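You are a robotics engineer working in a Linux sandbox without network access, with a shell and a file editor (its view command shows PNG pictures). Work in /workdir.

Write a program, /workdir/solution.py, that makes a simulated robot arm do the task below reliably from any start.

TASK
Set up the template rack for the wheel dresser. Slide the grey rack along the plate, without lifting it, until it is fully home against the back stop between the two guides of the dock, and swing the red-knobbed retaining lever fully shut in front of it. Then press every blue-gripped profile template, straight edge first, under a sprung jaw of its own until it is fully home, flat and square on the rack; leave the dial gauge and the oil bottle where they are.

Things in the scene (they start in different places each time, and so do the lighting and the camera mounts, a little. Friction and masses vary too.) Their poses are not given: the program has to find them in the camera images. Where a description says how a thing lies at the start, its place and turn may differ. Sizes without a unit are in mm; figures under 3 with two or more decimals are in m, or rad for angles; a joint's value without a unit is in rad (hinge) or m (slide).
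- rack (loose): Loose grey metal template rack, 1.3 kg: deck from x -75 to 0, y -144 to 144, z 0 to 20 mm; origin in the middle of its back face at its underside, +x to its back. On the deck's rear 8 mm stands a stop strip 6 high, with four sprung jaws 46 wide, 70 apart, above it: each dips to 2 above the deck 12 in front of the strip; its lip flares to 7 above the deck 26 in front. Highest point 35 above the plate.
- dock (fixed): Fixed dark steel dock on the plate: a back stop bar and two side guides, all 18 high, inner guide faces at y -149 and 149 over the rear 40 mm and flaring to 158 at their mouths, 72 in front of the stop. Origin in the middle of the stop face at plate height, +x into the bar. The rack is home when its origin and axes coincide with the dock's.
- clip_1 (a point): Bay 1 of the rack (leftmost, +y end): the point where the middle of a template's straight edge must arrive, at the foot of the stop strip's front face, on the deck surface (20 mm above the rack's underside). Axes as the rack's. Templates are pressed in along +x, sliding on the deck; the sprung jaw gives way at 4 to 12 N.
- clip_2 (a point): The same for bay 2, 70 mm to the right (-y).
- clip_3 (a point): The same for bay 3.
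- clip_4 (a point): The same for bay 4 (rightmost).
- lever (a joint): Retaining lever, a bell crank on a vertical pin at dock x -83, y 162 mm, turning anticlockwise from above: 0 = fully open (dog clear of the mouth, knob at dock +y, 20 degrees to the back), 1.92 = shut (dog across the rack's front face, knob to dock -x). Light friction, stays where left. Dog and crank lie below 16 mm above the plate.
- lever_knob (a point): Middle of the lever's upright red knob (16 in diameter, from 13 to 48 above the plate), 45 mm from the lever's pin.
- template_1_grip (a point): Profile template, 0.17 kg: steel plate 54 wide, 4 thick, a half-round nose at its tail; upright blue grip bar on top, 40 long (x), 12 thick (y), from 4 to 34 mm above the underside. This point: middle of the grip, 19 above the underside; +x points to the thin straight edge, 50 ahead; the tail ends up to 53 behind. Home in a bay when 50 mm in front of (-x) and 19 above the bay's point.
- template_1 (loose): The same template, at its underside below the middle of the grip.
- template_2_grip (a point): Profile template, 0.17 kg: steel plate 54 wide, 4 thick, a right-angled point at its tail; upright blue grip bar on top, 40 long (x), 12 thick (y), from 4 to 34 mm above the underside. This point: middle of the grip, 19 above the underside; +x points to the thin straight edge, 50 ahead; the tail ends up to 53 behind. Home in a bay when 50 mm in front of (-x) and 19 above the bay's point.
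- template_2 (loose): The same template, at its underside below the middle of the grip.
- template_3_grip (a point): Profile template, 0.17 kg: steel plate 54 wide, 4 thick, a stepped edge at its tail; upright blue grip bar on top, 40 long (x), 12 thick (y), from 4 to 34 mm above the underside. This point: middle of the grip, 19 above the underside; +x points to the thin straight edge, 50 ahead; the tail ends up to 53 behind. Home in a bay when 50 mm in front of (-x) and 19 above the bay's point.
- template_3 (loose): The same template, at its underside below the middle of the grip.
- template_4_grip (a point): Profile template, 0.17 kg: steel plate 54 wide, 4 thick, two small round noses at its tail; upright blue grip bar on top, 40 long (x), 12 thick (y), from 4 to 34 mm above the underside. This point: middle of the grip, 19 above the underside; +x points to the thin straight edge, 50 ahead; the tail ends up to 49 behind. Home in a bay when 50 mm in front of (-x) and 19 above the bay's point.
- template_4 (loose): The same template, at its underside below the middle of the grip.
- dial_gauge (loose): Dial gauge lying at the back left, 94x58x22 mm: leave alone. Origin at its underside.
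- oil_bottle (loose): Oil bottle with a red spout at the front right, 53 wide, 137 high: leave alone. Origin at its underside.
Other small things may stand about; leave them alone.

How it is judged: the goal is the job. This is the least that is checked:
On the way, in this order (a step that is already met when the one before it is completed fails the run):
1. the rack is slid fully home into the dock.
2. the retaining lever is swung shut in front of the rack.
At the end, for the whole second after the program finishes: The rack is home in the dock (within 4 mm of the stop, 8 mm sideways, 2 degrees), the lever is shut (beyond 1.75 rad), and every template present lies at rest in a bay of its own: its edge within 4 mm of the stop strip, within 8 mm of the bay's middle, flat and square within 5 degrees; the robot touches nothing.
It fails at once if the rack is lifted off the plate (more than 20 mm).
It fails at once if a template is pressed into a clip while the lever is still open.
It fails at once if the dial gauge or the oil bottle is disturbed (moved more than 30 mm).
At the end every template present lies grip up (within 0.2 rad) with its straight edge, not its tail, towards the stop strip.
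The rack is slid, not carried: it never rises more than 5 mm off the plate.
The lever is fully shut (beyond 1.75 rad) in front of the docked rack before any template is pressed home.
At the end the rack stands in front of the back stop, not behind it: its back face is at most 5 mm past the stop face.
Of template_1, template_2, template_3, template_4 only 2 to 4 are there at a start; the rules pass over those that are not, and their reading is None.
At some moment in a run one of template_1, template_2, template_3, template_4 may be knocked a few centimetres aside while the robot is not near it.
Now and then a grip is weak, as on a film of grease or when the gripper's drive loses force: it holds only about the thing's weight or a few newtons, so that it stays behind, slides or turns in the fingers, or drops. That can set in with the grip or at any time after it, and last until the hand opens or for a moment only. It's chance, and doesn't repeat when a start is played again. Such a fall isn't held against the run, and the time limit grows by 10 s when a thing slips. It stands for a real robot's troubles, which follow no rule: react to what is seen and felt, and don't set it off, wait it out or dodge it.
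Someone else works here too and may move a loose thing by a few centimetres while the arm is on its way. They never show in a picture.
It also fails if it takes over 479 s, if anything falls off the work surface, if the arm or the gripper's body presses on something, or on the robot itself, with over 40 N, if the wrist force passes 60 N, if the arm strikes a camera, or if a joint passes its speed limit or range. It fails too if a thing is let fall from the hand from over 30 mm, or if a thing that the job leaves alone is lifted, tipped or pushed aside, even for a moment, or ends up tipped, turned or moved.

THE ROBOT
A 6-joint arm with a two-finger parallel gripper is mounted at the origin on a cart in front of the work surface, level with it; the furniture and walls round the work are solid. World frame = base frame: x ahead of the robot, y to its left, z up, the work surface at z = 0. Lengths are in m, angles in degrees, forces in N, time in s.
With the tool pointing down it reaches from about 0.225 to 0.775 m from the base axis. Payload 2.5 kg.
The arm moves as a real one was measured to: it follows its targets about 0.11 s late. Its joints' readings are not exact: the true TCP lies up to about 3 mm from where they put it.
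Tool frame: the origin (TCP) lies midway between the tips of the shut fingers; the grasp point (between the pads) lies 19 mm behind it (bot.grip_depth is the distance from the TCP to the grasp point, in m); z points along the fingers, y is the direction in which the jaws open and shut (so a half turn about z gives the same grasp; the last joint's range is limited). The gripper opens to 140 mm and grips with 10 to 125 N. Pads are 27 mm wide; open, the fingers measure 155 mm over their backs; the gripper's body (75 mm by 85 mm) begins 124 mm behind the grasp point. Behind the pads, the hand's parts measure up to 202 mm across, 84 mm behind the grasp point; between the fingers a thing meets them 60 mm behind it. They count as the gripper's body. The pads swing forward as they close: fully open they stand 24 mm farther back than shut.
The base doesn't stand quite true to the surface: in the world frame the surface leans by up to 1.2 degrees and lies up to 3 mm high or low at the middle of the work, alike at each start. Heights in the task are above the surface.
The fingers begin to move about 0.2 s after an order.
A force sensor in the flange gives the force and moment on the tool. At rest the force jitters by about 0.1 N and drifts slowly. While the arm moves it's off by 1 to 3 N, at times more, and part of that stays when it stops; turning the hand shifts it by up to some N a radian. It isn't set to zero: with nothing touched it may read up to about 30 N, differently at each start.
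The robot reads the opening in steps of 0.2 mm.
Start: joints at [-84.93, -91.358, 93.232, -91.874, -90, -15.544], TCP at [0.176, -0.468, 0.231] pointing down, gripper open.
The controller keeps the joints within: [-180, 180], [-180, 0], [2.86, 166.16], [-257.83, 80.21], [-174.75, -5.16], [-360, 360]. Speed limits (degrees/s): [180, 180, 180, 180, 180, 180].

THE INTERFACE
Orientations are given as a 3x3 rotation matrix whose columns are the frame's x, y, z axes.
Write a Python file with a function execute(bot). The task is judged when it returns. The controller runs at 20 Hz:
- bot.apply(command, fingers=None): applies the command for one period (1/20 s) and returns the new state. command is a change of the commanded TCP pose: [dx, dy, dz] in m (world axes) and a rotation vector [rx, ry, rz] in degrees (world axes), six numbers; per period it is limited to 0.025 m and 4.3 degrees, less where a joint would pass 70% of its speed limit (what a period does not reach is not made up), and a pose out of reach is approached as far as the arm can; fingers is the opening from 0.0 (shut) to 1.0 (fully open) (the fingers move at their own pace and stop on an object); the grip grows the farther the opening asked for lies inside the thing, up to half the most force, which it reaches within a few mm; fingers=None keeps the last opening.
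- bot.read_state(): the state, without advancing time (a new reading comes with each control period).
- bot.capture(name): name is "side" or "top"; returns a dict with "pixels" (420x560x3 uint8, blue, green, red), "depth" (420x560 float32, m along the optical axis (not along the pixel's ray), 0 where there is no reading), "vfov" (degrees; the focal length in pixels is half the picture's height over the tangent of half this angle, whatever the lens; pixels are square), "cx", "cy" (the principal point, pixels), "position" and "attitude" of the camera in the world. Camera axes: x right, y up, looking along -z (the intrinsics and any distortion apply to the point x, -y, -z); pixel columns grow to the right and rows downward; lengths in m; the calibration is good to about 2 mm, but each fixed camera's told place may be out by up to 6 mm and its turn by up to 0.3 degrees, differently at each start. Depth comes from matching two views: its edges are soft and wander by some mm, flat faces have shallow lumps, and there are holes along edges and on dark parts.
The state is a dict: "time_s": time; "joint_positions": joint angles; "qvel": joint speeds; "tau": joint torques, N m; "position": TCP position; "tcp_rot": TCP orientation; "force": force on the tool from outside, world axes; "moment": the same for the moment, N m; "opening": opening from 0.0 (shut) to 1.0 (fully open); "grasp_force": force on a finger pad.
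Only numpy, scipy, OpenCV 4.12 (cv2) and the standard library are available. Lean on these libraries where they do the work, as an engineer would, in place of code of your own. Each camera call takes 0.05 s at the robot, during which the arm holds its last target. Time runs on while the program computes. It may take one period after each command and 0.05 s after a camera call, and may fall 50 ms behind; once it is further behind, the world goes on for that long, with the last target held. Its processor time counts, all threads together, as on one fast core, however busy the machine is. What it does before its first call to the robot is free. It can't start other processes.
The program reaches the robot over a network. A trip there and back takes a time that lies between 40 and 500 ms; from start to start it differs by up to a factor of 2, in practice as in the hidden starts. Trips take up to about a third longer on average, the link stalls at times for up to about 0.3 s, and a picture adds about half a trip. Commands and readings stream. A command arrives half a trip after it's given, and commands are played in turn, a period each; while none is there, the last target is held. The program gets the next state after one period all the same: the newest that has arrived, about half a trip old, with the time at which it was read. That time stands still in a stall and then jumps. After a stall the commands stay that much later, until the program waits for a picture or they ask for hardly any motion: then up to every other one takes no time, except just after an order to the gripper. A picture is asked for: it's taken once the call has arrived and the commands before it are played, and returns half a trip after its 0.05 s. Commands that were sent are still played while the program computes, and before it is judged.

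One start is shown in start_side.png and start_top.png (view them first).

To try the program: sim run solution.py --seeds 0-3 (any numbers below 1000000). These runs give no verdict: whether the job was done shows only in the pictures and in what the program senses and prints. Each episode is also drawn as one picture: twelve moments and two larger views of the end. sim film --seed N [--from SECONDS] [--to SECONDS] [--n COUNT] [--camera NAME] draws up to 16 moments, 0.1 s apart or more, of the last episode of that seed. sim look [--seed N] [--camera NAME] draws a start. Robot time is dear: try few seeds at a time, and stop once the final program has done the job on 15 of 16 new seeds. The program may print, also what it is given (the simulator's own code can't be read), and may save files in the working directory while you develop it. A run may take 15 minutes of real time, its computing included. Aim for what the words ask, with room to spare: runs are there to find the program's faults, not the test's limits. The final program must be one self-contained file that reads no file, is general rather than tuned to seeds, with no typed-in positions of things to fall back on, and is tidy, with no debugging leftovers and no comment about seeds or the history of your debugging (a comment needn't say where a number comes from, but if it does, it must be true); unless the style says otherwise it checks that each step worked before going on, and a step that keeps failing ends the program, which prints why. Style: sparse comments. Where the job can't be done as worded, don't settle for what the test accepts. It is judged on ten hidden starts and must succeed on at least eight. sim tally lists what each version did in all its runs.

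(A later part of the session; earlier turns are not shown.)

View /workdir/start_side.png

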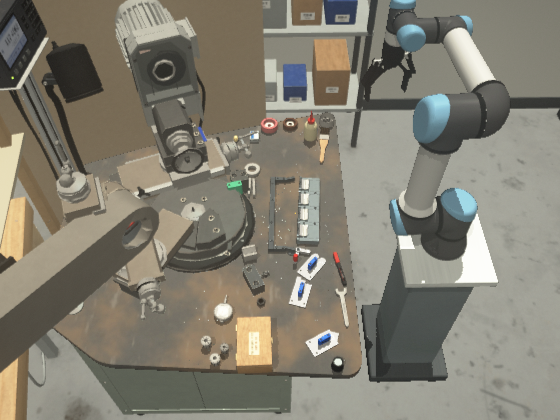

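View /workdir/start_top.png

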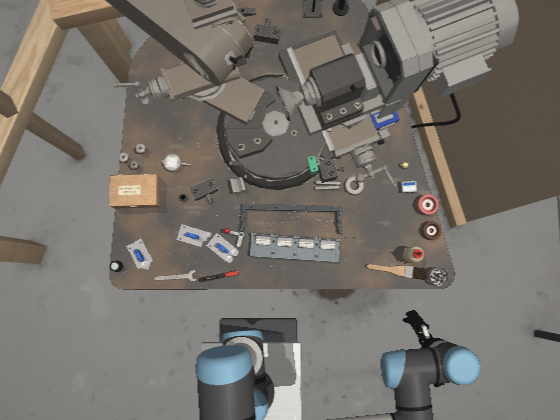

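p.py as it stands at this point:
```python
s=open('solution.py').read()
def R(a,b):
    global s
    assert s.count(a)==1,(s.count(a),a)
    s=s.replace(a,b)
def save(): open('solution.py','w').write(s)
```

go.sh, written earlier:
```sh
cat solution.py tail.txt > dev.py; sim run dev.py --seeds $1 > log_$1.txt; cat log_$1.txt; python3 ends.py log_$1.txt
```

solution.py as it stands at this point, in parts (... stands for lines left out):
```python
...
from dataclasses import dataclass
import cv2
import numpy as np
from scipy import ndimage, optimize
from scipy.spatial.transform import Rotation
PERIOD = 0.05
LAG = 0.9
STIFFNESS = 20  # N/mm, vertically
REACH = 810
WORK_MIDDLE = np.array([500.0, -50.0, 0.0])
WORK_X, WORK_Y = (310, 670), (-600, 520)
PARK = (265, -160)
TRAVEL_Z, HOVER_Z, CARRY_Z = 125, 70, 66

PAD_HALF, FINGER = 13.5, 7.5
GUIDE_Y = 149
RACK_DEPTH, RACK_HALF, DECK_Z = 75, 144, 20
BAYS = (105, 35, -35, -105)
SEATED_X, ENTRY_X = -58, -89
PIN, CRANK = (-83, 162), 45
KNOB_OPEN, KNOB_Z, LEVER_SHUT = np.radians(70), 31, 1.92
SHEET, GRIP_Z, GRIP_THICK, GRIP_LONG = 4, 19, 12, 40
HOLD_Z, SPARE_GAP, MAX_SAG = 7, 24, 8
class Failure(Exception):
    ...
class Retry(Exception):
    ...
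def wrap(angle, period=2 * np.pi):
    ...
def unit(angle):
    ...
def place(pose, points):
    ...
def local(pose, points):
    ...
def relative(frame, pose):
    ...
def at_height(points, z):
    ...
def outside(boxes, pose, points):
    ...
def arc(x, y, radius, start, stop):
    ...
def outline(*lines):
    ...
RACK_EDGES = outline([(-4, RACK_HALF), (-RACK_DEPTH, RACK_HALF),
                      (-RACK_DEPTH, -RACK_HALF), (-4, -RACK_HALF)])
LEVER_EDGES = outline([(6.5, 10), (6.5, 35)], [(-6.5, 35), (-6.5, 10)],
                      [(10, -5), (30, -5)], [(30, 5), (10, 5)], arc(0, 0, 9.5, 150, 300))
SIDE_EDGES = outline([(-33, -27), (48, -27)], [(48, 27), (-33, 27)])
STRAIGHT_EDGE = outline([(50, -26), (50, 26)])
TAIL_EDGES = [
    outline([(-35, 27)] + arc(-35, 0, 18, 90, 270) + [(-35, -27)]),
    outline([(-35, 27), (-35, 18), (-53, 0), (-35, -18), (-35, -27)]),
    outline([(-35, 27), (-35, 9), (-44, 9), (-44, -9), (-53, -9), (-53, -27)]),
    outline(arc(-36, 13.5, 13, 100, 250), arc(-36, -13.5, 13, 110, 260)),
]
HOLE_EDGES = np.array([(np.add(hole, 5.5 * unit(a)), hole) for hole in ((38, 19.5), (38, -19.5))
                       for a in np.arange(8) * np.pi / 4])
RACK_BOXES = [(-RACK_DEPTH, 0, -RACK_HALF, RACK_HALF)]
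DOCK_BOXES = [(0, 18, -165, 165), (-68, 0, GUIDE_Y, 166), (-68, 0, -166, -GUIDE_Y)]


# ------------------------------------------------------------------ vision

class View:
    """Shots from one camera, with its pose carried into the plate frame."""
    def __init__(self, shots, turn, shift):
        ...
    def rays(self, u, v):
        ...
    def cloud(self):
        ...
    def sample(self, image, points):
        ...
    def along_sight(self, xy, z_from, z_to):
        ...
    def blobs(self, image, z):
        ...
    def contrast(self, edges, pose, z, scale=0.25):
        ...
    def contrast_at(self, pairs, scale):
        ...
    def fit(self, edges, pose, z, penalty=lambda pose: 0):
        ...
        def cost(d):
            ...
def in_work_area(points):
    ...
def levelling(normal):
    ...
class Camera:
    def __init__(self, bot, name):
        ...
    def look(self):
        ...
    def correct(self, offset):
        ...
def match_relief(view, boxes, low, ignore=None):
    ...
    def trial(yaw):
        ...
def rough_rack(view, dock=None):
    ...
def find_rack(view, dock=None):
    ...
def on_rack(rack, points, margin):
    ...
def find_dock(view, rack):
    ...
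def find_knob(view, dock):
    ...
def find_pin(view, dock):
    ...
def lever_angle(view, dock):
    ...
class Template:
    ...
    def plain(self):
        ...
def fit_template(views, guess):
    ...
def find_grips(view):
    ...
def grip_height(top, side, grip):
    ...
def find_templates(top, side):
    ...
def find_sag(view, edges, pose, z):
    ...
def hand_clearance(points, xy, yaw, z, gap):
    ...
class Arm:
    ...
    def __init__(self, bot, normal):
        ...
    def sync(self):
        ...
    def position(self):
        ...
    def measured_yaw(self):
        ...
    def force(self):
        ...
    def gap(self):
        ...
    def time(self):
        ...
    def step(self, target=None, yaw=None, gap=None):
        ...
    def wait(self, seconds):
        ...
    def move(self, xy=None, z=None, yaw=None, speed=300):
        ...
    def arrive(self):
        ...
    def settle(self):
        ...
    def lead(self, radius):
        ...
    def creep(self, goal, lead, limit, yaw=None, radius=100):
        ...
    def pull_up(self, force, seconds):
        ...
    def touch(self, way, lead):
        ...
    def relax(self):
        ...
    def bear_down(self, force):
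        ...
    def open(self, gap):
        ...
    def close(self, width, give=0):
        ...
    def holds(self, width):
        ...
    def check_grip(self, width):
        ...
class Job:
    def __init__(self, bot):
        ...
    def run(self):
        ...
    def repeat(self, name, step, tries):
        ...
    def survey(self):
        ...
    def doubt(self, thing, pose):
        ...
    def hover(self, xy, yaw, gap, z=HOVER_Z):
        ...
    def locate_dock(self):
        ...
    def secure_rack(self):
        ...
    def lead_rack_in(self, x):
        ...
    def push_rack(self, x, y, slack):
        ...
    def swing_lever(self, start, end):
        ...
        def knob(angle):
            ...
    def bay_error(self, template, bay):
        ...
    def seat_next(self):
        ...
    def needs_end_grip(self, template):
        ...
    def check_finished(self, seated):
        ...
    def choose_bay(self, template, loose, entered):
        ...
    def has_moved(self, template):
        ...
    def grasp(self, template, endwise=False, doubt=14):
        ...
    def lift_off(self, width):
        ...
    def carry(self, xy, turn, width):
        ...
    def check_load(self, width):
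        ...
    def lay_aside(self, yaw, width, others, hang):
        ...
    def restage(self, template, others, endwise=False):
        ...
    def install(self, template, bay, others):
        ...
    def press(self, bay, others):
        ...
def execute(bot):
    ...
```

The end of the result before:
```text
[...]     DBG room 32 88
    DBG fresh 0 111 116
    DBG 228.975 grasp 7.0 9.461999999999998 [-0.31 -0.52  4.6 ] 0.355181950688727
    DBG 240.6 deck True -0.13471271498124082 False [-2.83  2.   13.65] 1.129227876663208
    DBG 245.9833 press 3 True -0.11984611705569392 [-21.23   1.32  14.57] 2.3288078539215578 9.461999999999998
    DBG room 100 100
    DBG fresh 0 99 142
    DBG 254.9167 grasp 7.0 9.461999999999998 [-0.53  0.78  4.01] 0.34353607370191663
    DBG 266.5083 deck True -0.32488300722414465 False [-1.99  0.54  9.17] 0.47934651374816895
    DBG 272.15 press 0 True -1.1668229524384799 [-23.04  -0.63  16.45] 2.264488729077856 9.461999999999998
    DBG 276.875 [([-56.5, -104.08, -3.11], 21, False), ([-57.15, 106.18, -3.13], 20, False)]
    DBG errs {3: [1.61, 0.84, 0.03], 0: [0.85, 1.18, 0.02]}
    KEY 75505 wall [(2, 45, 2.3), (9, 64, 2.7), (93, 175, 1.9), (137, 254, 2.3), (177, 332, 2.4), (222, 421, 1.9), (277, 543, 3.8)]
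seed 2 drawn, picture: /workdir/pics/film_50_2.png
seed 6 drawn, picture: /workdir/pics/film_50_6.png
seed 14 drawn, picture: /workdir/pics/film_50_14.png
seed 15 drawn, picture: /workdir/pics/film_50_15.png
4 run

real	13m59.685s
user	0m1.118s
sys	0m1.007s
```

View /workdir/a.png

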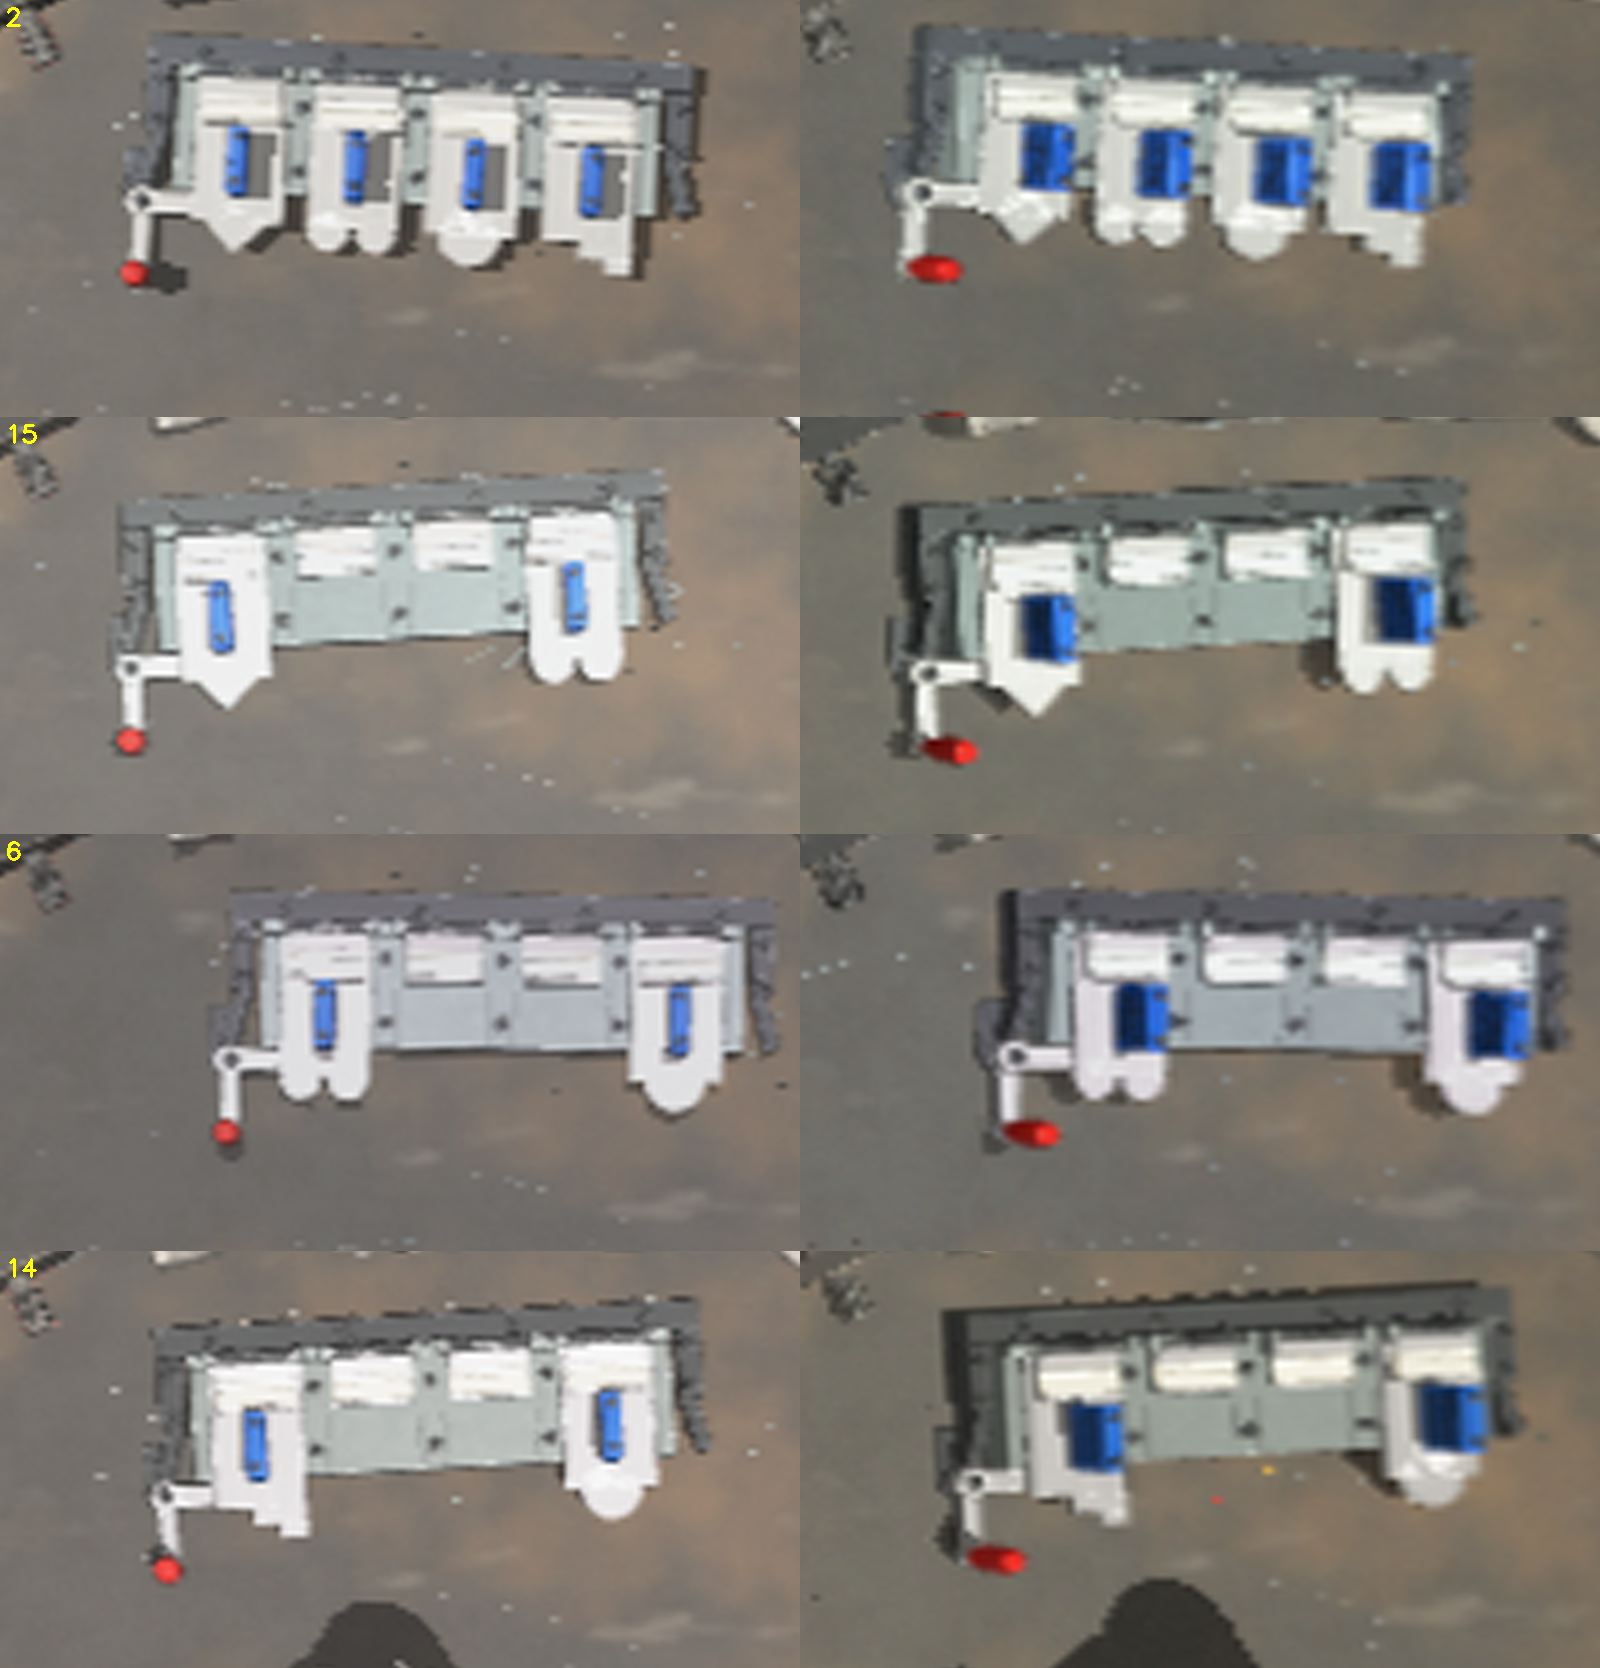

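```bash
cd /workdir; grep -v -e DBG -e '^     \[' -e KEY log_2,15,6,14.txt; cp solution.py solution_dbg.py; sed -i "/print('DBG/d" solution.py; python3 -m pyflakes solution.py; sed -n '/^class Arm/,$p' solution.py
```

```text
seed 2: ran (363.14 s, 6.42 s of it while the program computed)
  peaks (forces smoothed over 0.04 s; joint_speed as a share of its limit): {'wrist_N': 53.95, 'joint_speed': 0.49}; upsets: ['template_1 was moved 19 mm at 26.1 s', 'template_4 knocked at 51.5 s']
  printed:
    138 s: the template is caught on something
    156 s, seat the templates: the template will not come free
    170 s: the template is caught on something
    188 s, seat the templates: the template will not come free
    202 s: the template is caught on something
    220 s, seat the templates: the template will not come free
    233 s: the template is caught on something
    247 s: the template was felt to shift in the fingers
    Done: rack home, lever shut, 4 templates seated
seed 15: ran (160.52 s, 4.17 s of it while the program computed)
  peaks (forces smoothed over 0.04 s; joint_speed as a share of its limit): {'wrist_N': 32.78, 'joint_speed': 0.53}; upsets: ['template_4 knocked at 32.9 s']
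  printed:
    Done: rack home, lever shut, 2 templates seated
seed 6: ran (227.53 s, 3.67 s of it while the program computed)
  peaks (forces smoothed over 0.04 s; joint_speed as a share of its limit): {'wrist_N': 40.45, 'joint_speed': 0.55}; upsets: ['template_1 knocked at 19.1 s']
  printed:
    INJECT tip
    125 s, seat the templates: injected
    129 s: moving an awkwardly placed template to a clear spot
    INJECT short
    203 s, seat the templates: injected
    Done: rack home, lever shut, 2 templates seated
seed 14: ran (278.62 s, 3.74 s of it while the program computed)
  peaks (forces smoothed over 0.04 s; joint_speed as a share of its limit): {'wrist_N': 33.92, 'joint_speed': 0.56}; upsets: ['template_3 knocked at 46.0 s']
  printed:
    INJECT end
    115 s: moving an awkwardly placed template to a clear spot
    151 s: the template was felt to shift in the fingers
    171 s, seat the templates: the template hung too low in the fingers
    INJECT high
    190 s, seat the templates: injected
    194 s: moving an awkwardly placed template to a clear spot
    Done: rack home, lever shut, 2 templates seated
seed 2 drawn, picture: /workdir/pics/film_50_2.png
seed 6 drawn, picture: /workdir/pics/film_50_6.png
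seed 14 drawn, picture: /workdir/pics/film_50_14.png
seed 15 drawn, picture: /workdir/pics/film_50_15.png
4 run
class Arm:
    """Moves the hand, pointing square at the plate."""

    def __init__(self, bot, normal):
        self.bot = bot
        self.turn = levelling(normal)
        self.shift = WORK_MIDDLE - self.turn @ WORK_MIDDLE
        self.state = bot.read_state()
        self.bias, self.yaw = np.zeros(3), 0
        self.pad_force, self.slipped = 0, False
        self.sync()

    def sync(self):
        """Take the pose of the free, resting hand as its target: clipped commands are not made up."""
        self.target = self.position
        self.yaw += wrap(self.measured_yaw - self.yaw)
        self.rotation = Rotation.from_matrix(self.state["tcp_rot"])

    @property
    def position(self):
        return self.turn @ (1000 * np.asarray(self.state["position"])) + self.shift

    @property
    def measured_yaw(self):
        x = (self.turn @ self.state["tcp_rot"])[:, 0]
        return np.arctan2(x[1], x[0])

    @property
    def force(self):
        return self.turn @ self.state["force"] - self.bias

    @property
    def gap(self):
        return 140 * self.state["opening"]

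    @property
    def time(self):
        return self.state["time_s"]

    def step(self, target=None, yaw=None, gap=None):
        target = self.target if target is None else np.array(target, float)
        self.yaw = self.yaw if yaw is None else yaw
        rotation = Rotation.from_matrix(self.turn.T) * Rotation.from_euler("xz", [np.pi, self.yaw])
        command = np.r_[(target - self.target) @ self.turn / 1000,
                        (rotation * self.rotation.inv()).as_rotvec(degrees=True)]
        self.target, self.rotation = target, rotation
        self.state = self.bot.apply(command, None if gap is None else gap / 140)
        self.slipped |= abs(self.state["grasp_force"] - self.pad_force) > 1.7

    def wait(self, seconds):
        end = self.time + seconds
        for _ in range(round(seconds / PERIOD)):
            self.step()
        while self.time < end - PERIOD:
            self.step()

    def move(self, xy=None, z=None, yaw=None, speed=300):
        start, start_yaw = self.target, self.yaw
        way = np.r_[start[:2] if xy is None else xy, start[2] if z is None else z] - start
        turn = 0 if yaw is None else yaw - start_yaw
        length = np.linalg.norm(way)
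        if not length and not turn:
            return
        nearest = np.linalg.norm(np.linspace(start, start + way)[:, :2], axis=1).min()
        wrist = abs(turn) + 1.2 * np.linalg.norm(way[:2]) / nearest
        seconds = max(np.pi / 2 * max(length / speed, abs(turn) / 1.3, wrist / 1.9),
                      np.sqrt(length / 160), 0.2)
        for share in (1 - np.cos(np.linspace(0, np.pi, int(seconds / PERIOD) + 2)[1:])) / 2:
            self.step(start + share * way, start_yaw + share * turn)

    def arrive(self):
        end = self.time + 2.5
        while self.lead(100) > 0.2:
            if self.time > end:
                return False
            self.step()
        return True

    def settle(self):
        """Zero the force reading once the hand has arrived, unless something is holding it back."""
        if not self.arrive():
            if np.linalg.norm(self.force) > 20:
                return
            self.sync()
        self.wait(0.1)
        readings = []
        for _ in range(3):
            self.step()
            readings.append(self.force)
        self.bias = self.bias + np.mean(readings, 0)

    def lead(self, radius):
        return np.hypot(np.linalg.norm(self.target - self.position),
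                        radius * wrap(self.yaw - self.measured_yaw))

    def creep(self, goal, lead, limit, yaw=None, radius=100):
        """Feel the way to the goal; True if something stopped the hand.

        The target never runs more than `lead` ahead of the last reading, which bounds
        the force of a contact however late the readings come.
        """
        start, start_yaw = self.target, self.yaw
        way, turn = goal - start, 0 if yaw is None else yaw - start_yaw
        length = max(np.hypot(np.linalg.norm(way), radius * turn), 1e-6)
        heading = way / max(np.linalg.norm(way), 1e-6)
        done, resisted, mark, mark_time = 0, 0, 0, self.time
        while done < length:
            before = self.time
            if not resisted:
                done = min(length, done + np.clip(lead - self.lead(radius), 0, lead / 10))
            self.step(start + way * done / length, start_yaw + turn * done / length)
            if self.time > before:
                resisted = resisted + 1 if -self.force @ heading > limit else 0
            if done > mark + 0.3:
                mark, mark_time = done, self.time
            if resisted > 3 or self.time > mark_time + 2.5 or np.linalg.norm(self.force) > 36:
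                return True
        return False

    def pull_up(self, force, seconds):
        """Ease into a pull that levels off at this force; True as soon as the load gives."""
        start, end = self.position, self.time + seconds
        # The loaded arm flexes towards its base, so the target leans outwards.
        way = at_height(0.55 * start[:2] / np.linalg.norm(start[:2]), 1)
        while np.linalg.norm(self.position - start) < 4:
            if self.time > end:
                return False
            spare = force - np.linalg.norm(self.force)
            self.step(self.target + way * spare * PERIOD / (STIFFNESS * LAG))
        return True

    def touch(self, way, lead):
        """Where the hand meets something along the way."""
        self.settle()
        if not self.creep(self.target + way, lead, 5):
            raise Retry("nothing was felt where a surface should be")
        return self.position

    def relax(self):
        self.move(self.position[:2], self.position[2])

    def bear_down(self, force):
        """Leave a gripped thing's whole weight on its support, and a little more."""
        self.wait(0.3)
        for _ in range(4):
            excess = self.force[2] - force
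            if abs(excess) < 2.5:
                break
            self.move(z=self.target[2] + excess / STIFFNESS)
            self.wait(LAG)

    def open(self, gap):
        self.step(gap=gap)
        end = self.time + 4
        while abs(self.gap - gap) > 2 and self.time < end:
            self.step()

    def close(self, width, give=0):
        """Grip a thing of known width, rising by `give` each period while that presses it down."""
        for gap in np.r_[np.arange(self.gap, width - 8, -1.5), np.zeros(round(LAG / PERIOD))]:
            self.step(self.target + (0, 0, give * (self.force[2] > 12)), gap=gap)
        end = self.time + 0.8
        while self.state["grasp_force"] < 30:
            if self.time > end:
                raise Retry("the fingers took no firm hold")
            self.step()
        for _ in range(6):
            self.pad_force = self.state["grasp_force"]
            self.wait(0.15)
            if abs(self.state["grasp_force"] - self.pad_force) < 0.4:
                break
        self.slipped = False
        self.check_grip(width)

    def holds(self, width):
        return -5.5 < self.gap - width < 3

    def check_grip(self, width):
        if not self.holds(width):
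            self.wait(0.5)
        if not self.holds(width):
            raise Retry(f"the fingers stand {self.gap:.0f} mm apart on a {width} mm grip")


# --------------------------------------------------------------------- job

class Job:
    def __init__(self, bot):
        self.top, self.side = Camera(bot, "top"), Camera(bot, "side")
        self.arm = Arm(bot, self.top.normal + self.side.normal)
        self.dock = self.rack = None
        self.count = 0
        self.doubted = np.zeros(2)
        self.rack_felt_home = self.lever_swung = False
        self.presses = [0] * len(BAYS)
        self.felt_home = [False] * len(BAYS)

    def run(self):
        self.repeat("find the dock", self.locate_dock, 3)
        self.repeat("dock and lock the rack", self.secure_rack, 9)
        self.repeat("seat the templates", self.seat_next, self.count + 10)

    def repeat(self, name, step, tries):
        """Take a step, and look again, until it finds nothing left to do."""
        reason, troubles = "it did not stay done", 0
        for _ in range(tries):
            try:
                if step():
                    return
                troubles = 0
            except Retry as trouble:
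                reason = trouble
                print(f"{self.arm.time:.0f} s, {name}: {trouble}")
                troubles += 1
                if troubles > 6:
                    break
            self.survey()
        raise Failure(f"could not {name}: {reason}")

    def survey(self):
        arm = self.arm
        arm.move(z=max(arm.target[2], 90))
        arm.move(PARK, TRAVEL_Z, np.clip(arm.yaw, -np.pi / 2, np.pi / 2), speed=400)
        arm.wait(0.1)
        for camera in (self.side, self.top):
            camera.view = camera.look()
        arm.step()
        if np.abs(arm.state["qvel"]).max() < 0.3:
            arm.sync()

    def doubt(self, thing, pose):
        """Back off for a clear look, unless such a look has just confirmed this very place."""
        if np.linalg.norm(pose[:2] - self.doubted) > 3:
            self.doubted = pose[:2]
            raise Retry(f"the {thing} seems to have been moved")

    def hover(self, xy, yaw, gap, z=HOVER_Z):
        """Bring the empty hand over a place, by the nearer of its two equivalent turns."""
        yaw = min((wrap(yaw), wrap(yaw + np.pi)), key=lambda a: abs(a - self.arm.yaw) + abs(a))
        self.arm.move(z=max(self.arm.target[2], z, CARRY_Z))
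        self.arm.step(gap=gap)
        far = np.linalg.norm(xy - self.arm.target[:2]) > 120
        self.arm.move(xy, TRAVEL_Z if far else None, yaw, speed=400)
        self.arm.move(z=z)
        self.arm.open(gap)

    def locate_dock(self):
        """Feel the plate, the stop and both guides, and line the cameras up with the result."""
        arm, top = self.arm, self.top.view
        dock = find_dock(top, find_rack(top))
        pin = find_pin(top, dock)
        self.side.correct(find_knob(top, dock) - find_knob(self.side.view, dock))
        self.count = len(find_grips(top))
        ahead, left = (at_height(unit(dock[2] + a), 0) for a in (0, np.pi / 2))

        self.hover(place(dock, (-PAD_HALF - 20, 0)), dock[2], 0)
        if on_rack(rough_rack(self.side.look()), arm.target[:2], PAD_HALF + 10):
            arm.move(z=42)
        else:
            arm.move(z=7)
        plate = arm.touch((0, 0, -8 - arm.target[2]), 1.0)[2]
        if plate > 8:
            raise Retry("the dock is not clear")
        arm.shift[2] -= plate
        arm.target[2] -= plate
        arm.move(z=6)
        dock[0] += local(dock, arm.touch(40 * ahead, 2.0)[:2])[0] + PAD_HALF

        stops, guides, doubt = [], [], 20
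        for sign in (1, -1):
            wall = sign * (GUIDE_Y - FINGER)
            arm.move(arm.position[:2] - 7 * ahead[:2])
            arm.move(place(dock, (-PAD_HALF - 7, wall - sign * doubt)))
            guides.append(arm.touch(2 * doubt * sign * left, 2.5)[:2])
            dock[:2] += (local(dock, guides[-1])[1] - wall) * left[:2]
            arm.move(place(dock, (-PAD_HALF - 5, wall - sign * 8)))
            stops.append(arm.touch(14 * ahead, 1.6)[:2])
            doubt = 7
        arm.move(arm.position[:2] - 7 * ahead[:2])
        dock[2] = np.arctan2(*(stops[0] - stops[1])[::-1]) - np.pi / 2
        stops, guides = local(dock, stops), local(dock, guides)
        if abs(guides[0, 1] - guides[1, 1] - 2 * (GUIDE_Y - FINGER)) > 6:
            raise Retry("the guides were not felt the right distance apart")
        dock[:2] = place(dock, (stops[:, 0].mean() + PAD_HALF, guides[:, 1].mean()))
        self.dock = dock
        for camera in (self.top, self.side):
            camera.correct(place(dock, PIN) - pin)
        self.survey()
        return True

    def secure_rack(self):
        self.rack = find_rack(self.top.view, self.dock)
        x, y, yaw = relative(self.dock, self.rack)
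        lever = lever_angle(self.top.view, self.dock)
        if self.rack_felt_home and abs(x) < 3.5 and abs(y) < 8 and abs(yaw) < np.radians(1.5):
            if self.lever_swung and lever > LEVER_SHUT - 0.11:
                self.rack = np.r_[place(self.dock, (0, y)), self.dock[2]]
                return True
            self.swing_lever(lever, LEVER_SHUT)
            self.lever_swung = True
            return False
        self.rack_felt_home = self.lever_swung = False
        if lever > 0.35:
            self.swing_lever(lever, 0)
        elif x > -45:
            self.push_rack(x, y, RACK_HALF * abs(yaw))
        else:
            self.lead_rack_in(x)
            self.push_rack(-36, 0, 0)
        return False

    def lead_rack_in(self, x):
        """Grip the rack across its deck, square it up and slide it in between the guides."""
        arm, middle, wide = self.arm, -RACK_DEPTH / 2, RACK_DEPTH + 32
        before = rough_rack(self.side.view, self.dock)
        self.hover(place(self.rack, (middle, 0)), self.rack[2] + np.pi / 2, wide, 40)
        moved = relative(before, rough_rack(self.side.look(), self.dock))
        if (np.abs(moved) > (8, 18, np.radians(4))).any():
            self.doubt("rack", self.rack)
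        arm.move(z=1.5)
        arm.settle()
        try:
            arm.close(RACK_DEPTH)
            arm.bear_down(2)
            yaw = arm.yaw + wrap(self.dock[2] - self.rack[2])
            for back in (x, -36):
                goal = at_height(place(self.dock, (back + middle, 0)), arm.target[2])
                if arm.creep(goal, 3.2, 24, yaw):
                    arm.relax()
                    raise Retry("the rack caught on its way in")
            arm.wait(LAG)
            arm.check_grip(RACK_DEPTH)
        finally:
            arm.open(RACK_DEPTH + 20)

    def push_rack(self, x, y, slack):
        """Push on the front face with both fingers until the rack is felt to meet the stop."""
        arm, behind = self.arm, RACK_DEPTH + PAD_HALF
        self.hover(place(self.dock, (x - behind - 9 - slack, y)), self.dock[2], 70, 50)
        now = relative(self.dock, rough_rack(self.side.look(), self.dock))
        if now[0] < x - 7:
            self.doubt("rack", place(self.dock, (x, y)))
        arm.move(z=3)
        arm.settle()
        if slack < 2 and x < -10:
            arm.move(place(self.dock, (-behind - 7, y)), speed=20)
        stopped = arm.creep(at_height(place(self.dock, (6 - behind, y)), 3), 2.8, 20)
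        short = -behind - local(self.dock, arm.position[:2])[0]
        arm.move(arm.position[:2] - 6 * unit(self.dock[2]))
        if not stopped or abs(short) > 2:
            raise Retry(f"the rack stopped {short:.1f} mm short of home")
        self.rack_felt_home = True

    def swing_lever(self, start, end):
        """Lead the knob round its arc between loose fingers, feeling for the end of its travel."""
        arm, z, sign = self.arm, 36, np.sign(end - start)

        def knob(angle):
            return at_height(place(self.dock, PIN + CRANK * unit(KNOB_OPEN + angle)), z)

        self.hover(knob(start)[:2], self.dock[2] + KNOB_OPEN + start, 34)
        offset = arm.yaw - start
        arm.move(z=z)
        arm.settle()
        arm.open(20)
        nearly = end - sign * min(0.18, abs(end - start))
        for angle in np.r_[np.arange(start, nearly, sign * 0.014), np.full(12, nearly)]:
            arm.step(knob(angle), offset + angle)
            arm.bias = arm.bias + 0.08 * arm.force  # the sensor's zero wanders as the hand turns
            if np.linalg.norm(arm.force) > 10:
                nearly = angle
                break
        for angle in np.arange(nearly, end + sign * 0.25, sign * 0.1)[1:]:
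            if arm.creep(knob(angle), 2.4, 8, offset + angle, 0):
                break
        arm.relax()
        arm.open(32)

    def bay_error(self, template, bay):
        """Pose of a template, taken to lie on the deck, from its home in a bay."""
        xy = self.top.view.along_sight(template.pose[:2], template.height + GRIP_Z, DECK_Z + GRIP_Z)
        return np.r_[local(self.rack, xy) - (SEATED_X, BAYS[bay]),
                     wrap(template.pose[2] - self.rack[2], np.pi)]

    def seat_next(self):
        templates = find_templates(self.top.view, self.side.view)
        self.count = max(self.count, len(templates))
        entered, loose = {}, []
        for template in templates:
            bays = [bay for bay in range(len(BAYS)) if self.presses[bay] and template.height > 10
                    and (np.abs(self.bay_error(template, bay)) < (24, 12, 0.25)).all()]
            if bays:
                entered[bays[0]] = template
            else:
                loose.append(template)
        for bay in set(range(len(BAYS))) - set(entered):
            self.presses[bay], self.felt_home[bay] = 0, False

        for bay, template in entered.items():
            error = self.bay_error(template, bay)
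            if self.felt_home[bay] and (np.abs(error) < (3, 5, 0.11)).all() and template.height < DECK_Z + 7:
                continue
            pose = np.r_[place(self.rack, error[:2] + (SEATED_X, BAYS[bay])), self.rack[2]]
            if self.presses[bay] < 2 and abs(error[1]) < 5:
                self.grasp(Template(pose, DECK_Z), doubt=5)
                self.press(bay, loose)
            else:
                self.restage(template, loose)
            return False
        if not loose:
            self.check_finished(len(entered))
            return True

        loose.sort(key=lambda t: (t.plain, np.linalg.norm(t.pose[:2] - self.rack[:2])))
        for i, template in enumerate(loose):
            endwise = self.needs_end_grip(template)
            if endwise or not template.plain:
                self.restage(template, loose[i + 1:], endwise)
                break
            bay = self.choose_bay(template, loose[i:], entered)
            self.install(template, bay, loose[i + 1:])
            entered[bay] = template
        return False

    def needs_end_grip(self, template):
        knob = place(self.dock, np.subtract(PIN, (CRANK, 0)) + 8 * unit(np.arange(8) * np.pi / 4))
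        points = np.vstack([self.top.view.cloud(), at_height(knob, 55)])
        across, along = (hand_clearance(points, template.pose[:2], template.pose[2] + turn,
                                        template.height + HOLD_Z, width + SPARE_GAP)
                         for turn, width in ((0, GRIP_THICK), (np.pi / 2, GRIP_LONG)))
        return across < min(8, along)

    def check_finished(self, seated):
        if seated < max(self.count, 2):
            raise Retry("a template is missing from view")
        if lever_angle(self.top.view, self.dock) < LEVER_SHUT - 0.15:
            raise Failure("the lever has come open")

    def choose_bay(self, template, loose, entered):
        """Fill outwards on each side, so that nothing is carried over a seated template."""
        sides = [local(self.rack, t.pose[:2])[1] > 0 for t in loose]
        from_left = local(self.rack, template.pose[:2])[1] > 0
        free = sorted(set(range(len(BAYS))) - set(entered), reverse=not from_left)
        if not free:
            raise Failure("there are more templates than bays")
        return free[:sides.count(from_left)][-1]

    def has_moved(self, template):
        """Whether the side camera, which sees under the hand, shows a grip's blue in a new place."""
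        grid = np.moveaxis(np.mgrid[-90:91:2, -90:91:2], 0, -1) + template.pose[:2]
        points = at_height(grid, template.height + GRIP_Z)
        before, now = (view.sample(view.blue, points) for view in (self.side.view, self.side.look()))
        fresh = (now > 0.8) & ~ndimage.binary_dilation(before > 0.3, iterations=2)
        return fresh.sum() > 6

    def grasp(self, template, endwise=False, doubt=14):
        """Close just above the steel, feeling for it if its height is in doubt."""
        arm, width = self.arm, GRIP_LONG if endwise else GRIP_THICK
        self.hover(template.pose[:2], template.pose[2] + endwise * np.pi / 2, width + SPARE_GAP,
                   template.height + 55)
        if self.has_moved(template):
            self.doubt("template", template.pose)
        arm.settle()
        if template.plain:
            arm.move(z=HOLD_Z, speed=100)
        else:
            arm.move(z=template.height + SHEET + doubt)
            arm.move(z=arm.touch((0, 0, -doubt - 14), 1.5)[2] + 2)
            arm.wait(LAG - 0.3)
        try:
            arm.close(width, 0 if template.plain else 0.2)
        except Retry:
            arm.open(width + SPARE_GAP)
            raise

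    def lift_off(self, width):
        """Start the lift by feel; a caught template is drawn aside or, failing that, eased upwards."""
        arm, start = self.arm, self.arm.target
        if not arm.creep(start + (0, 0, 4.5), 1.8, 12):
            return
        print(f"{arm.time:.0f} s: the template is caught on something")
        arm.move(z=start[2])
        arm.wait(LAG)
        points = self.top.view.cloud()
        offsets = start[:2] - points[points[:, 2] > 12, :2]
        distances = np.linalg.norm(offsets, axis=1)
        away = unit(np.arctan2(*offsets[(distances > 30) & (distances < 85)].sum(0)[::-1]))
        if arm.creep(start + at_height(14 * away, 0), 2.4, 20):
            arm.relax()
            arm.wait(LAG)
            free = arm.pull_up(52, 12)
            arm.relax()
            if not free:
                arm.open(width + SPARE_GAP)
                raise Retry("the template will not come free")
            arm.wait(LAG)
            arm.creep(arm.target + at_height(10 * away, 0), 2.4, 20)
        arm.creep(arm.target + (0, 0, 4.5), 1.8, 12)
        arm.wait(LAG)
        if arm.force[2] < -12:
            arm.move(z=start[2] + 2, speed=10)
            arm.open(width + SPARE_GAP)
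            raise Retry("the template is still caught")

    def carry(self, xy, turn, width):
        arm = self.arm
        if arm.target[2] < CARRY_Z - 10:
            self.lift_off(width)
        arm.move(z=max(CARRY_Z, min(arm.target[2] + 25, 80)), speed=150)
        if np.linalg.norm(arm.target[:2] - xy) > 200:
            behind = np.clip(arm.target[0] - self.rack[0] + 30, 0, 50)
            arm.move(arm.target[:2] + (-behind, np.copysign(50 - behind / 2, xy[1] - arm.target[1])))
        self.check_load(width)
        arm.move(xy, CARRY_Z, arm.yaw + turn)
        self.check_load(width)

    def check_load(self, width):
        if self.arm.gap < width - 6:
            raise Retry("the template slipped out of the fingers")

    def lay_aside(self, yaw, width, others, hang):
        """Put the held template, now at this yaw, on the clear plate in front of the rack."""
        arm = self.arm
        if on_rack(self.rack, arm.target[:2], 10):
            y = local(self.rack, arm.target[:2])[1]
            arm.creep(at_height(place(self.rack, (ENTRY_X - 3, y)), arm.target[2]), 3, 22)
        spots = place(self.rack, [(-155, y) for y in (0, -50, -100, -150, 40)])
        spot = max(spots, key=lambda xy: min([120] + [np.linalg.norm(xy - t.pose[:2]) for t in others]))
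        self.carry(spot, wrap(self.rack[2] + np.pi / 2 - yaw, np.pi), width)
        arm.move(z=HOLD_Z + hang, speed=60)
        arm.settle()
        self.check_load(width)
        arm.creep(at_height(spot, 2), 1.9, 8)
        arm.relax()
        arm.open(width + SPARE_GAP)

    def restage(self, template, others, endwise=False):
        print(f"{self.arm.time:.0f} s: moving an awkwardly placed template to a clear spot")
        self.grasp(template, endwise)
        self.lay_aside(template.pose[2], GRIP_LONG if endwise else GRIP_THICK, others, min(template.height, 16) + 12)

    def install(self, template, bay, others):
        """Carry a template to its bay, feel for the deck in front of the jaw, and press it in."""
        arm, level = self.arm, DECK_Z + HOLD_Z
        waiting, entry, nearly = place(self.rack, [(x, BAYS[bay]) for x in (-140, ENTRY_X, SEATED_X - 6)])
        self.grasp(template)
        self.carry(waiting, wrap(self.rack[2] - template.pose[2]), GRIP_THICK)
        arm.settle()
        self.check_load(GRIP_THICK)
        sag = 6
        if arm.slipped:
            sag = find_sag(self.side.look(), template.edges, np.r_[waiting, self.rack[2]], CARRY_Z - HOLD_Z)
            print(f"{arm.time:.0f} s: the template was felt to shift in the fingers")
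            if sag is None or sag > MAX_SAG + 4:
                self.lay_aside(self.rack[2], GRIP_THICK, others, 40)
                raise Retry("the template hung too low in the fingers")
        arm.move(entry, level + 28)
        arm.move(z=level + (max(sag, 4) + 12 if arm.slipped else 8), speed=40)
        arm.arrive()
        steady = not arm.slipped
        landed = (arm.creep(at_height(entry, level + 1.5), 1.9, 5)
                  or arm.creep(at_height(entry, level - 6), 1.1, 5))
        deck = arm.position[2]
        self.check_load(GRIP_THICK)
        arm.move(z=deck + 0.5)
        if not landed or not -4 < deck - level < MAX_SAG:
            self.lay_aside(self.rack[2], GRIP_THICK, others, 24)
            raise Retry("the template met the deck at the wrong height")
        if steady and abs(deck - level) < 2:
            arm.move(nearly, speed=30)
        self.press(bay, others)

    def press(self, bay, others):
        arm = self.arm
        self.presses[bay] += 1
        goal = at_height(place(self.rack, (SEATED_X + 8, BAYS[bay])), arm.target[2])
        stopped = arm.creep(goal, 2.4, 18)
        short = SEATED_X - local(self.rack, arm.position[:2])[0]
        arm.move(arm.position[:2] - 0.4 * unit(self.rack[2]))
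        if short > 18:
            self.lay_aside(self.rack[2], GRIP_THICK, others, 24)
        arm.open(GRIP_THICK + SPARE_GAP)
        self.felt_home[bay] = stopped and abs(short) < 5
        if not self.felt_home[bay]:
            raise Retry(f"the template was not felt to reach the strip of bay {bay + 1}")


def execute(bot):
    job = Job(bot)
    try:
        job.run()
    except Failure as failure:
        job.arm.move(z=TRAVEL_Z)
        print(f"Stopped: {failure}")
    else:
        print(f"Done: rack home, lever shut, {job.count} templates seated")
```

```bash
cd /workdir; cat > p9.py <<'E'
from p import *
import p
R("        elif x > -45:\n","        elif x > -25 or (x > -45 and abs(y) < 7 and abs(yaw) < np.radians(3)):\n")
R("self.lead_rack_in(x)\n            self.push_rack(-36, 0, 0)","self.lead_rack_in(min(x, MOUTH_X))\n            self.push_rack(GUIDED_X, 0, 0)")
R("GUIDE_Y = 149\n","GUIDE_Y, MOUTH_X, GUIDED_X = 149, -82, -36\n")
R("for back in (x, -36):","for back in np.linspace(x, GUIDED_X, 8):")
R('''"the rack caught on its way in")
''','''"the rack caught on its way in")
                arm.check_grip(RACK_DEPTH)
''')
R("DOCK_BOXES = [","TEMPLATE_BOXES = [(-53, 50, -27, 27)]\nDOCK_BOXES = [")
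R('''            arm.open(width + SPARE_GAP)
            raise

''','''            arm.open(width + SPARE_GAP)
            raise
        if template.height < 9:
            self.clear_lever(template.pose)

    def clear_lever(self, pose):
        """Draw the gripped template out from under the shut lever's crank, if it lies there."""
        crank = place(self.dock, np.linspace(PIN, np.subtract(PIN, (CRANK, 0)), 6))
        away = min(pose[:2] - crank, key=np.linalg.norm)
        shift = np.zeros(3)
        while outside(TEMPLATE_BOXES, pose + shift, crank).min() < 11:
            shift[:2] += 2 * away / np.linalg.norm(away)
        if shift.any() and self.arm.creep(self.arm.target + shift, 3.2, 20):
            self.arm.relax()

''')
R('''            if self.felt_home[bay] and (np.abs(error) < (3, 5, 0.11)).all() and template.height < DECK_Z + 7:
''','''            seen_home = (np.abs(error) < (3, 5, 0.11)).all() and template.height < DECK_Z + 7
            if seen_home and self.felt_home[bay]:
''')
R('''        self.lay_aside(template.pose[2], GRIP_LONG if endwise else GRIP_THICK, others, min(template.height, 16) + 12)
''','''        self.lay_aside(template.pose[2], GRIP_LONG if endwise else GRIP_THICK, others,
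                       hang=min(template.height, 16) + 12)
''')
p.s=p.s.replace("others, 24)","others, hang=24)").replace("others, 40)","others, hang=40)").replace("seat_next","seat_templates")
R('''            self.check_finished(len(entered))
''','''            self.check_finished(entered)
''')
R('''        if seated < max(self.count, 2):
            raise Retry("a template is missing from view")
        if lever_angle(self.top.view, self.dock) < LEVER_SHUT - 0.15:
            raise Failure("the lever has come open")
''','''        if len(seated) < max(self.count, 2):
            raise Retry("a template is missing from view")
        lever = lever_angle(self.top.view, self.dock)
        if lever < LEVER_SHUT - 0.12:
            self.swing_lever(lever, LEVER_SHUT)
            raise Retry("the lever had come open")
        print(f"Lever seen at {lever:.2f} rad")
        for bay in sorted(seated):
            x, y, yaw = self.bay_error(seated[bay], bay)
            print(f"Bay {bay + 1}: grip seen {x:+.1f}, {y:+.1f} mm and {np.degrees(yaw):+.0f} deg from home")
''')
R('''    def secure_rack(self):
''','''    def secure_rack(self):
        """Take the next step towards a docked rack and a shut lever; True once both are seen."""
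''')
R('''    def seat_templates(self):
''','''    def seat_templates(self):
        """Work through the templates last seen; True once all are felt and seen to be home."""
''')
save()
E
python3 p9.py; python3 -m pyflakes solution.py; cat >> tail.txt <<'E'

_lead,_clear=Job.lead_rack_in,Job.clear_lever
def lead(s,x):
    print('rack',relative(s.dock,s.rack))
    if hasattr(s,'once'): return _lead(s,x)
    s.once=1; d=s.dock; s.dock=np.r_[place(d,(0,-30)),d[2]]
    try: _lead(s,x)
    finally: s.dock=d
def clear(s,pose):
    a=s.arm.target; _clear(s,pose); print('clear',relative(s.dock,pose),s.arm.target-a)
Job.lead_rack_in,Job.clear_lever=lead,clear
E
time bash go.sh 18,22; cp tail0.txt tail.txt
```

View /workdir/a.png

```text
seed 18: ran (254.42 s, 2.74 s of it while the program computed)
  peaks (forces smoothed over 0.04 s; joint_speed as a share of its limit): {'wrist_N': 39.75, 'joint_speed': 0.46}; upsets: ['template_2 knocked at 7.5 s', 'template_1 was moved 35 mm at 23.6 s']
  printed:
    rack [-91.87 -48.15  -0.13]
    70 s, dock and lock the rack: the rack caught on its way in
    rack [-69.48 -30.41  -0.01]
    clear [-37.38 287.63   0.59] [0. 0. 0.]
    clear [ -43.9  -300.25    0.9 ] [0. 0. 0.]
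    clear [-168.07  350.94   -0.28] [0. 0. 0.]
    clear [-126.86  397.88   -0.25] [0. 0. 0.]
    Lever seen at 1.91 rad
    Bay 1: grip seen +0.3, -0.8 mm and -1 deg from home
    Bay 2: grip seen -0.7, -0.8 mm and +1 deg from home
    Bay 3: grip seen +0.2, +0.8 mm and -1 deg from home
    Bay 4: grip seen +0.4, +0.4 mm and -2 deg from home
    Done: rack home, lever shut, 4 templates seated
    KEY 24299 wall [(3, 8, 1.4), (48, 65, 1.8), (110, 153, 2.9), (150, 211, 3.1), (253, 368, 1.4)]
seed 22: ran (179.3 s, 2.82 s of it while the program computed)
  peaks (forces smoothed over 0.04 s; joint_speed as a share of its limit): {'wrist_N': 39.83, 'joint_speed': 0.56}
  printed:
    rack [-86.34 -13.15   0.03]
    61 s, dock and lock the rack: the rack caught on its way in
    rack [-71.95 -30.72  -0.01]
    clear [-51.65 296.76  -2.91] [0. 0. 0.]
    clear [-81.97 398.85   1.68] [0. 0. 0.]
    Lever seen at 1.90 rad
    Bay 1: grip seen -0.5, -0.8 mm and +1 deg from home
    Bay 2: grip seen +0.8, -0.2 mm and -1 deg from home
    Done: rack home, lever shut, 2 templates seated
    KEY 39429 wall [(1, 6, 1.5), (8, 20, 2.2), (64, 90, 1.7), (125, 171, 1.9), (178, 248, 2.1)]
seed 18 drawn, picture: /workdir/pics/film_52_18.png
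seed 22 drawn, picture: /workdir/pics/film_52_22.png
2 run

real	6m26.614s
user	0m0.687s
sys	0m0.482s
```

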